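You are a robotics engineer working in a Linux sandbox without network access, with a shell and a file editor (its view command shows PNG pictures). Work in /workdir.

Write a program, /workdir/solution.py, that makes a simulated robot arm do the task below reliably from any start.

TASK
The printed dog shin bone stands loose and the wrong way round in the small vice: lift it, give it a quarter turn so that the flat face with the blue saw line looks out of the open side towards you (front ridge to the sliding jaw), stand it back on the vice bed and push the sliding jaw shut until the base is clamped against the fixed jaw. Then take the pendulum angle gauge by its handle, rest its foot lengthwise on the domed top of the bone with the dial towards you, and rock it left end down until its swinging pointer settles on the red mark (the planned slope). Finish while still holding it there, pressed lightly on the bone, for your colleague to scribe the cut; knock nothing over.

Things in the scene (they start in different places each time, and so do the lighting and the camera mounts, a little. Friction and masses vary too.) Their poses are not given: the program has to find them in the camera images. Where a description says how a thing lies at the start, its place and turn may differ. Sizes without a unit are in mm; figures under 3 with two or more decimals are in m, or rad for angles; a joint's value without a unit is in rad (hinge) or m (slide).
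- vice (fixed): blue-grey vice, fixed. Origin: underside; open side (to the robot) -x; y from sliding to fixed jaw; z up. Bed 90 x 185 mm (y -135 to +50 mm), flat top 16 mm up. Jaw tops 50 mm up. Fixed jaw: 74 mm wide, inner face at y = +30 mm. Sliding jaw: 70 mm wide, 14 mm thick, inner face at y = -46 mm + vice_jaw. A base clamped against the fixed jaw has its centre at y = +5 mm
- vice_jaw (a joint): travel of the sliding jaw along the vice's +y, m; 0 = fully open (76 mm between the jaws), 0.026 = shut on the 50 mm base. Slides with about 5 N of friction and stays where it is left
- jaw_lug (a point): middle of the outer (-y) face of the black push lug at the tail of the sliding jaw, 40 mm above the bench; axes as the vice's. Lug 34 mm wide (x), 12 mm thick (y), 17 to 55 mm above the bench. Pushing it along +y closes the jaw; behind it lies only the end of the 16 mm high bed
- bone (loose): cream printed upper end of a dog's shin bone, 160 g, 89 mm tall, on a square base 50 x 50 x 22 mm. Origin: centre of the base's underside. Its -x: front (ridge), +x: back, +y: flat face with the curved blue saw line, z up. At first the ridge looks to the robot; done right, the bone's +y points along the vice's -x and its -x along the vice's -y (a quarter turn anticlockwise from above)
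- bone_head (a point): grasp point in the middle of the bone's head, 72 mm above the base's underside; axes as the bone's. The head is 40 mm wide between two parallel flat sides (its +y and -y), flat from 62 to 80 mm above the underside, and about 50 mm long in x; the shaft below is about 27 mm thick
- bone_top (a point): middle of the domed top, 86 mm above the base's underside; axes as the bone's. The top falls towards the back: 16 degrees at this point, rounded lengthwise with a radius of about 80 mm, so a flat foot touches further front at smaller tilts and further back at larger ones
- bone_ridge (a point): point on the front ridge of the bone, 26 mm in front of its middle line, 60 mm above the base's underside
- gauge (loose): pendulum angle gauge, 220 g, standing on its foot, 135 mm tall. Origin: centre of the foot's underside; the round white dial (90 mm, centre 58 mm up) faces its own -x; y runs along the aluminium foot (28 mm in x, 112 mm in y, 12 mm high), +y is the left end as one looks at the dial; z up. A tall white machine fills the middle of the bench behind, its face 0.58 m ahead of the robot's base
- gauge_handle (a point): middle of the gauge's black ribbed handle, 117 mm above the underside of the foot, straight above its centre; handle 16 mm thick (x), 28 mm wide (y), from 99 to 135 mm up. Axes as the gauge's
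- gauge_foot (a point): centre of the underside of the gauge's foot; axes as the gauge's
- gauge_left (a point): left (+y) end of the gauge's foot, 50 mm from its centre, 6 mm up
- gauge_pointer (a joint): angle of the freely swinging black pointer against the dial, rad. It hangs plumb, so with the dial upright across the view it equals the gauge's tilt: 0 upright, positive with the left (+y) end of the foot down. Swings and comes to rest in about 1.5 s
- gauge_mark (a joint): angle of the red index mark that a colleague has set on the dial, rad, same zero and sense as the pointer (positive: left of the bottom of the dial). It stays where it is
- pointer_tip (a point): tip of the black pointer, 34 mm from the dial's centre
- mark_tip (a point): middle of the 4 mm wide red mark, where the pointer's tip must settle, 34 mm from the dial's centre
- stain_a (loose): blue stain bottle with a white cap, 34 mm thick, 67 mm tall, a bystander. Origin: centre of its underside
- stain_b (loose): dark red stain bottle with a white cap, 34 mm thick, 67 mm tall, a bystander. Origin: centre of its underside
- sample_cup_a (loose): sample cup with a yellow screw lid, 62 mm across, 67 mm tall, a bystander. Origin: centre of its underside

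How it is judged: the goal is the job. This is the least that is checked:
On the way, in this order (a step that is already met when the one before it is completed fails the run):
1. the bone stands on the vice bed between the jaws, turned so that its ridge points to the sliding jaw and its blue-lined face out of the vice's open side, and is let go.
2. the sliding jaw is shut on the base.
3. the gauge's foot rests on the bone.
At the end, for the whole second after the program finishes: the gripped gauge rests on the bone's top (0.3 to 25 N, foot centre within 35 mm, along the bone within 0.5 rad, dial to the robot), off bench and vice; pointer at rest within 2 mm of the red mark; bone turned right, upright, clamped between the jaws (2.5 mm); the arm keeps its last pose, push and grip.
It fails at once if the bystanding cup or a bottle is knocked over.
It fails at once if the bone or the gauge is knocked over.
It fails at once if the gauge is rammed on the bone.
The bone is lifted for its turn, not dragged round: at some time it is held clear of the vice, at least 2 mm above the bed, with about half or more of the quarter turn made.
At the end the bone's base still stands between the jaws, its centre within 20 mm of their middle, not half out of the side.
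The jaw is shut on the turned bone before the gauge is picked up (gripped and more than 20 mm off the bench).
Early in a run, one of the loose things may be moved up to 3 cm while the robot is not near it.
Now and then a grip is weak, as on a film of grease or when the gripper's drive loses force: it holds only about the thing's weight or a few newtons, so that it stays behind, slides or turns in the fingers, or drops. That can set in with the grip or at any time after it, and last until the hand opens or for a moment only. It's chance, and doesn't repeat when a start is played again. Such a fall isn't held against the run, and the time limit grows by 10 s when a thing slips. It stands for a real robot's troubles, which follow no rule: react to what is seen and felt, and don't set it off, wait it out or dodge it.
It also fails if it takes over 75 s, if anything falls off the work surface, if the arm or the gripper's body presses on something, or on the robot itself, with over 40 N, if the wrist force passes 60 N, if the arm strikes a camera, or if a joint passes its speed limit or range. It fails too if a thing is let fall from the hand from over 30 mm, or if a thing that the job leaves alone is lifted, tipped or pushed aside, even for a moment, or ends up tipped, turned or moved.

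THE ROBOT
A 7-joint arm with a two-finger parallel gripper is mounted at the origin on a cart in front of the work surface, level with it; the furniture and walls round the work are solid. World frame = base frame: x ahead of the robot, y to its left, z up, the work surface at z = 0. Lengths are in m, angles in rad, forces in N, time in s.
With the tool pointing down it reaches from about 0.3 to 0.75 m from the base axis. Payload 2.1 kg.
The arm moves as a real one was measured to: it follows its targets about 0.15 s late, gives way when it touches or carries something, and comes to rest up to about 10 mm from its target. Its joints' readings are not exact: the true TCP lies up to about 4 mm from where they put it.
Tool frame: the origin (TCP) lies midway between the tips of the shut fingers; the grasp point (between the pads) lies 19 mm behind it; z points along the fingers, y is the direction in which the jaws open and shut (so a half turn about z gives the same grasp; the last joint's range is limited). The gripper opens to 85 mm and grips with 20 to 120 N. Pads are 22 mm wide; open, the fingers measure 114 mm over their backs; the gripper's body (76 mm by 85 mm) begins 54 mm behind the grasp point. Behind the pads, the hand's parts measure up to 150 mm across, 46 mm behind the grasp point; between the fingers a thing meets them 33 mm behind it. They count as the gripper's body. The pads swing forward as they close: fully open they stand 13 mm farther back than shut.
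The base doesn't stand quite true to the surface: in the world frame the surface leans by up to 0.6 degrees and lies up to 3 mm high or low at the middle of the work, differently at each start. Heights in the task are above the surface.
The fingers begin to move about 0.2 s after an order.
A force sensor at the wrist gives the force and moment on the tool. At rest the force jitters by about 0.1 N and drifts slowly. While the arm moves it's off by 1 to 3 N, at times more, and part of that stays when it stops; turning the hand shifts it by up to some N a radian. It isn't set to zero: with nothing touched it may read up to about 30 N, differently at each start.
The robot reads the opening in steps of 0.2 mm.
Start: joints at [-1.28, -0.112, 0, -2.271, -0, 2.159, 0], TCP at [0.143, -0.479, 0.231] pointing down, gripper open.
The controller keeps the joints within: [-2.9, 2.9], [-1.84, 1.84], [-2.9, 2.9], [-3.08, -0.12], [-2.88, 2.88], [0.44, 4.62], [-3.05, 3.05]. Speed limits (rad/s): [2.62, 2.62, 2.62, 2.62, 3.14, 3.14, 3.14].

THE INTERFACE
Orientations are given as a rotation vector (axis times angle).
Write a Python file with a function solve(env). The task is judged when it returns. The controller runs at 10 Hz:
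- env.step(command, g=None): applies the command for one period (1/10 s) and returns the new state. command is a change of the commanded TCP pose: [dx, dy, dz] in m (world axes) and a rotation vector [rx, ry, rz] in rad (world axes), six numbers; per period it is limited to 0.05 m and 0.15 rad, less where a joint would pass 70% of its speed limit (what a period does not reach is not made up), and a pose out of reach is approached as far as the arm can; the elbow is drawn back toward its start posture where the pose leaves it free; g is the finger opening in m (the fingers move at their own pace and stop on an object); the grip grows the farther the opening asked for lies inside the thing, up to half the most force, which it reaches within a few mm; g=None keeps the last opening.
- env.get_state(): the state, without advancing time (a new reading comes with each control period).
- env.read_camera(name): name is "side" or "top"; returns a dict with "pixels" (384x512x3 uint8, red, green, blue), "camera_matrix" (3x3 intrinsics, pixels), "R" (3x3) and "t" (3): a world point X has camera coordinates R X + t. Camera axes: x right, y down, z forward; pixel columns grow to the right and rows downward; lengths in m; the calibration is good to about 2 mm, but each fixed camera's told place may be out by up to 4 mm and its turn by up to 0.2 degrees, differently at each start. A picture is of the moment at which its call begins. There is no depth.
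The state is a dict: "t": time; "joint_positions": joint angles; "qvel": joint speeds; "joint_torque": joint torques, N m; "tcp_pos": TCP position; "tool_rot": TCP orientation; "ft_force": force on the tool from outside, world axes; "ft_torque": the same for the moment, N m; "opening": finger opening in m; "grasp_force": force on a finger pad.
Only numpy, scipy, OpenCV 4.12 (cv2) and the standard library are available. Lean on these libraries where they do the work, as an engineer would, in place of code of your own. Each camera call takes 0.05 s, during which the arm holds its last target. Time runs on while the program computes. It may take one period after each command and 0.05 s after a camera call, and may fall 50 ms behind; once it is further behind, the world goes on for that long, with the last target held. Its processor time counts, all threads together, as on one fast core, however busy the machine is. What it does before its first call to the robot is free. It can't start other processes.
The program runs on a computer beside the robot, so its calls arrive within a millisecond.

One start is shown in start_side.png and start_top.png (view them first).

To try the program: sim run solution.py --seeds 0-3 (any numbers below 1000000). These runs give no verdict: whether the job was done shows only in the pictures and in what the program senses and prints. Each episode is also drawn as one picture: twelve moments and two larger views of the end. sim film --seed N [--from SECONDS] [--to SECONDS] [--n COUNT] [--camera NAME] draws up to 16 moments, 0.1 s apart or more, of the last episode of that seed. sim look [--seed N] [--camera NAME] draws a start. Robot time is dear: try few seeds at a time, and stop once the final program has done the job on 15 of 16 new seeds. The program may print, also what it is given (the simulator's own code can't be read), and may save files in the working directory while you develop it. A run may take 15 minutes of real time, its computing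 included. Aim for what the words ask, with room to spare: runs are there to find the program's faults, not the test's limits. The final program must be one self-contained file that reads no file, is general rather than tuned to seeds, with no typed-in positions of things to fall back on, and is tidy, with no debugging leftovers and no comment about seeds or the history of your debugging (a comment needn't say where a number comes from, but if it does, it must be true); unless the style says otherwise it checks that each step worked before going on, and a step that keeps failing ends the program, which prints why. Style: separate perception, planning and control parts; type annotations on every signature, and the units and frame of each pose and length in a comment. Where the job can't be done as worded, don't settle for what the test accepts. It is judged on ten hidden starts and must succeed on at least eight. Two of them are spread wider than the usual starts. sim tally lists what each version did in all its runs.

```bash
cd /workdir; ls -la; sim --help; nproc; python3 -V
```

View /workdir/start_side.png

View /workdir/start_top.png

```text
total 660
drwxr-xr-x  3 agent agent   4096 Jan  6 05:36 .
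drwxr-xr-x 23 root  root    4096 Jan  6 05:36 ..
drwxr-xr-x  2 agent agent   4096 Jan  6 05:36 pics
-rw-r--r--  1 agent agent 366044 Jan  1  1970 start_side.png
-rw-r--r--  1 agent agent 291465 Jan  1  1970 start_top.png
usage: sim [-h] {run,look,film,tally} ...

positional arguments:
  {run,look,film,tally}

options:
  -h, --help            show this help message and exit
4
Python 3.13.15
```

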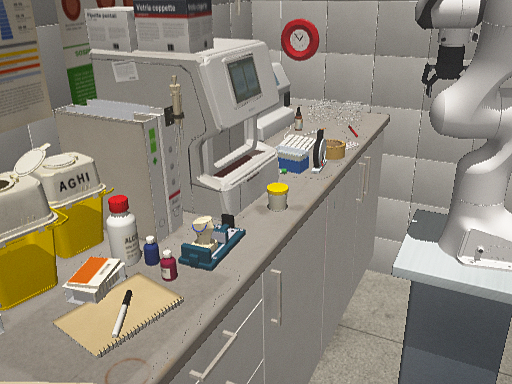

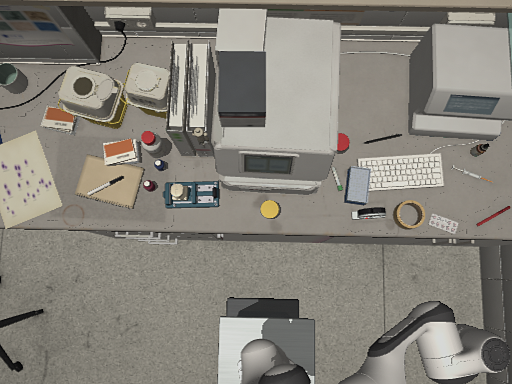

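```bash
cd /workdir; for c in run look film tally; do sim $c --help; done; ls pics; python3 -c "
import cv2
a=cv2.imread('start_side.png');b=cv2.imread('start_top.png');print(a.shape)
f=lambda im,x,y,w,h,s:cv2.resize(im[y:y+h,x:x+w],None,fx=s,fy=s,interpolation=cv2.INTER_NEAREST)
import numpy as np
cv2.imwrite('z.png',np.vstack([np.hstack([f(a,170,195,90,80,8),f(a,275,110,90,80,8)]),np.hstack([f(b,150,165,90,60,8),f(b,325,175,90,60,8)])]))
"
```

View /workdir/z.png

```text
usage: sim run [-h] [--seeds SEEDS] [--film] program

positional arguments:
  program

options:
  -h, --help     show this help message and exit
  --seeds SEEDS
  --film
usage: sim look [-h] [--seed SEED] [--camera CAMERA]

options:
  -h, --help       show this help message and exit
  --seed SEED
  --camera CAMERA
usage: sim film [-h] [--seed SEED] [--from START] [--to STOP] [--n N]
                [--camera CAMERA]

options:
  -h, --help       show this help message and exit
  --seed SEED
  --from START
  --to STOP
  --n N
  --camera CAMERA
usage: sim tally [-h] [program]

positional arguments:
  program

options:
  -h, --help  show this help message and exit
(384, 512, 3)
```

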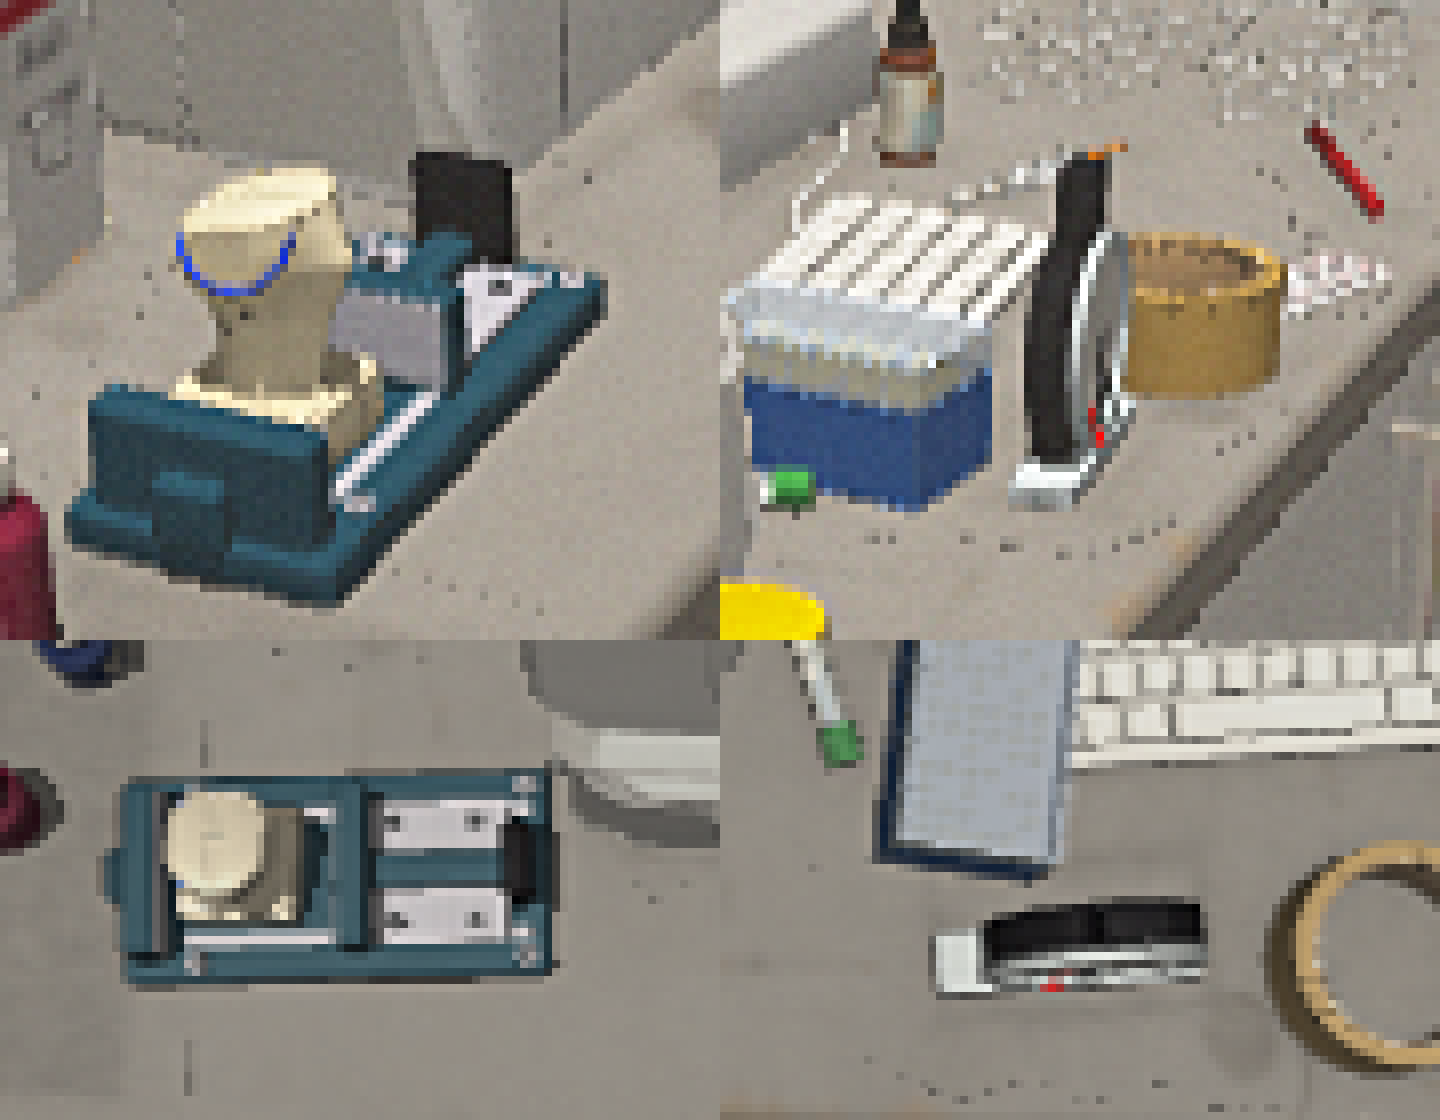

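```bash
cd /workdir; mkdir -p d; cat > grab.py <<'E'
import numpy as np, pickle, time, os
def solve(env):
    s=env.get_state()
    out={'s':s}
    for n in('side','top'):
        out[n]=env.read_camera(n)
        out[n+'2']=env.read_camera(n)
    k=len([f for f in os.listdir('/workdir/d') if f.startswith('g')])
    h=int(abs(out['top']['t'][0])*1e7)
    pickle.dump(out,open(f'/workdir/d/g{h}.pkl','wb'))
    print(h)
    if k==0:
        print(s)
    for n in('side','top'):
        c=out[n];print(n,c['camera_matrix'][0],-np.array(c['R']).T@c['t'],np.array(c['R'])[2])
E
sim run grab.py --seeds 0-7; ls d pics
```

```text
seed 0: ran (1.5 s)
  peaks (forces smoothed over 0.04 s; joint_speed as a share of its limit): {'wrist_N': 0.05, 'joint_speed': 0.0}
  printed:
    699605
    {'t': 0.0, 'joint_positions': array([-1.28000791e+00, -1.12517592e-01,  5.59320010e-05, -2.27178043e+00,
           -1.68185985e-08,  2.15892160e+00,  1.80356740e-05]), 'qvel': array([-1.19403025e-03, -7.00601186e-04, -1.07197126e-03, -2.26245862e-05,
            7.72508329e-04,  1.56961630e-03, -6.13539174e-04]), 'joint_torque': array([ -0.09718702, -26.46403221,  -0.12947515,  23.03181328,
             0.66306984,   2.44998302,   0.06591723]), 'tcp_pos': array([ 0.14326659, -0.47862298,  0.23130475]), 'tool_rot': array([-2.51972652e+00,  1.87598877e+00,  4.35823969e-04]), 'ft_force': array([  4.76383219,   8.93578726, -14.95339016]), 'ft_torque': array([ 0.29845667, -0.01213594,  0.08620684]), 'grasp_force': 0.0, 'opening': 0.08534399999999999}
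    side [479.67563746   0.         253.53903118] [-0.01141977  1.13312404  0.61756235] [ 0.42621297 -0.81658329 -0.38927398]
    top [488.37859869   0.         247.74182001] [0.32826927 0.06546271 1.67203663] [ 0.15539458  0.00406947 -0.9878441 ]
seed 1: ran (1.5 s)
  peaks (forces smoothed over 0.04 s; joint_speed as a share of its limit): {'wrist_N': 0.04, 'joint_speed': 0.0}
  printed:
    636405
    side [479.67563746   0.         253.53903118] [0.01125137 1.14209138 0.63563941] [ 0.40304448 -0.81908294 -0.40823802]
    top [488.37859869   0.         247.74182001] [0.34403512 0.06423648 1.66811458] [ 0.12706968 -0.00671178 -0.99187109]
seed 2: ran (1.5 s)
  peaks (forces smoothed over 0.04 s; joint_speed as a share of its limit): {'wrist_N': 0.05, 'joint_speed': 0.0}
  printed:
    769007
    side [479.67563746   0.         253.53903118] [0.00942007 1.13109341 0.6323697 ] [ 0.43271745 -0.80716934 -0.40153862]
    top [488.37859869   0.         247.74182001] [0.31176918 0.0450121  1.69190264] [ 0.15334663  0.00897795 -0.98813168]
seed 3: ran (1.5 s)
  peaks (forces smoothed over 0.04 s; joint_speed as a share of its limit): {'wrist_N': 0.05, 'joint_speed': 0.0}
  printed:
    678080
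    side [479.67563746   0.         253.53903118] [-0.01801882  1.13032524  0.61778947] [ 0.44198714 -0.80257141 -0.40065759]
    top [488.37859869   0.         247.74182001] [0.31349174 0.05134997 1.68352559] [ 0.15104179  0.0055085  -0.98851203]
seed 4: ran (1.5 s)
  peaks (forces smoothed over 0.04 s; joint_speed as a share of its limit): {'wrist_N': 0.08, 'joint_speed': 0.0}
  printed:
    676138
    side [479.67563746   0.         253.53903118] [-0.00115453  1.14482387  0.63666517] [ 0.42739518 -0.81556146 -0.39011904]
    top [488.37859869   0.         247.74182001] [0.34179219 0.06475844 1.66814361] [ 0.15088996 -0.00936024 -0.98850625]
seed 5: ran (1.5 s)
  peaks (forces smoothed over 0.04 s; joint_speed as a share of its limit): {'wrist_N': 0.05, 'joint_speed': 0.0}
  printed:
    673105
    side [479.67563746   0.         253.53903118] [0.01817179 1.12641417 0.62496064] [ 0.4164887  -0.81074221 -0.41138088]
    top [488.37859869   0.         247.74182001] [0.30611583 0.04782033 1.69240996] [ 0.16096447  0.00514195 -0.98694681]
seed 6: ran (1.5 s)
  peaks (forces smoothed over 0.04 s; joint_speed as a share of its limit): {'wrist_N': 0.06, 'joint_speed': 0.0}
  printed:
    378553
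    side [479.67563746   0.         253.53903118] [-0.00331977  1.12850055  0.6397754 ] [ 0.42867595 -0.80243771 -0.41512727]
    top [488.37859869   0.         247.74182001] [0.32654345 0.04019698 1.69684715] [ 0.14184068  0.00624766 -0.98986978]
seed 7: ran (1.5 s)
  peaks (forces smoothed over 0.04 s; joint_speed as a share of its limit): {'wrist_N': 0.04, 'joint_speed': 0.0}
  printed:
    454439
    side [479.67563746   0.         253.53903118] [-0.01207676  1.1114945   0.60910478] [ 0.43844053 -0.81121339 -0.38691439]
    top [488.37859869   0.         247.74182001] [0.32426172 0.05980462 1.662919  ] [ 0.14542257 -0.01414266 -0.98926855]
8 run
d:
g378553.pkl
g454439.pkl
g636405.pkl
g673105.pkl
g676138.pkl
g678080.pkl
g699605.pkl
g769007.pkl

pics:
```

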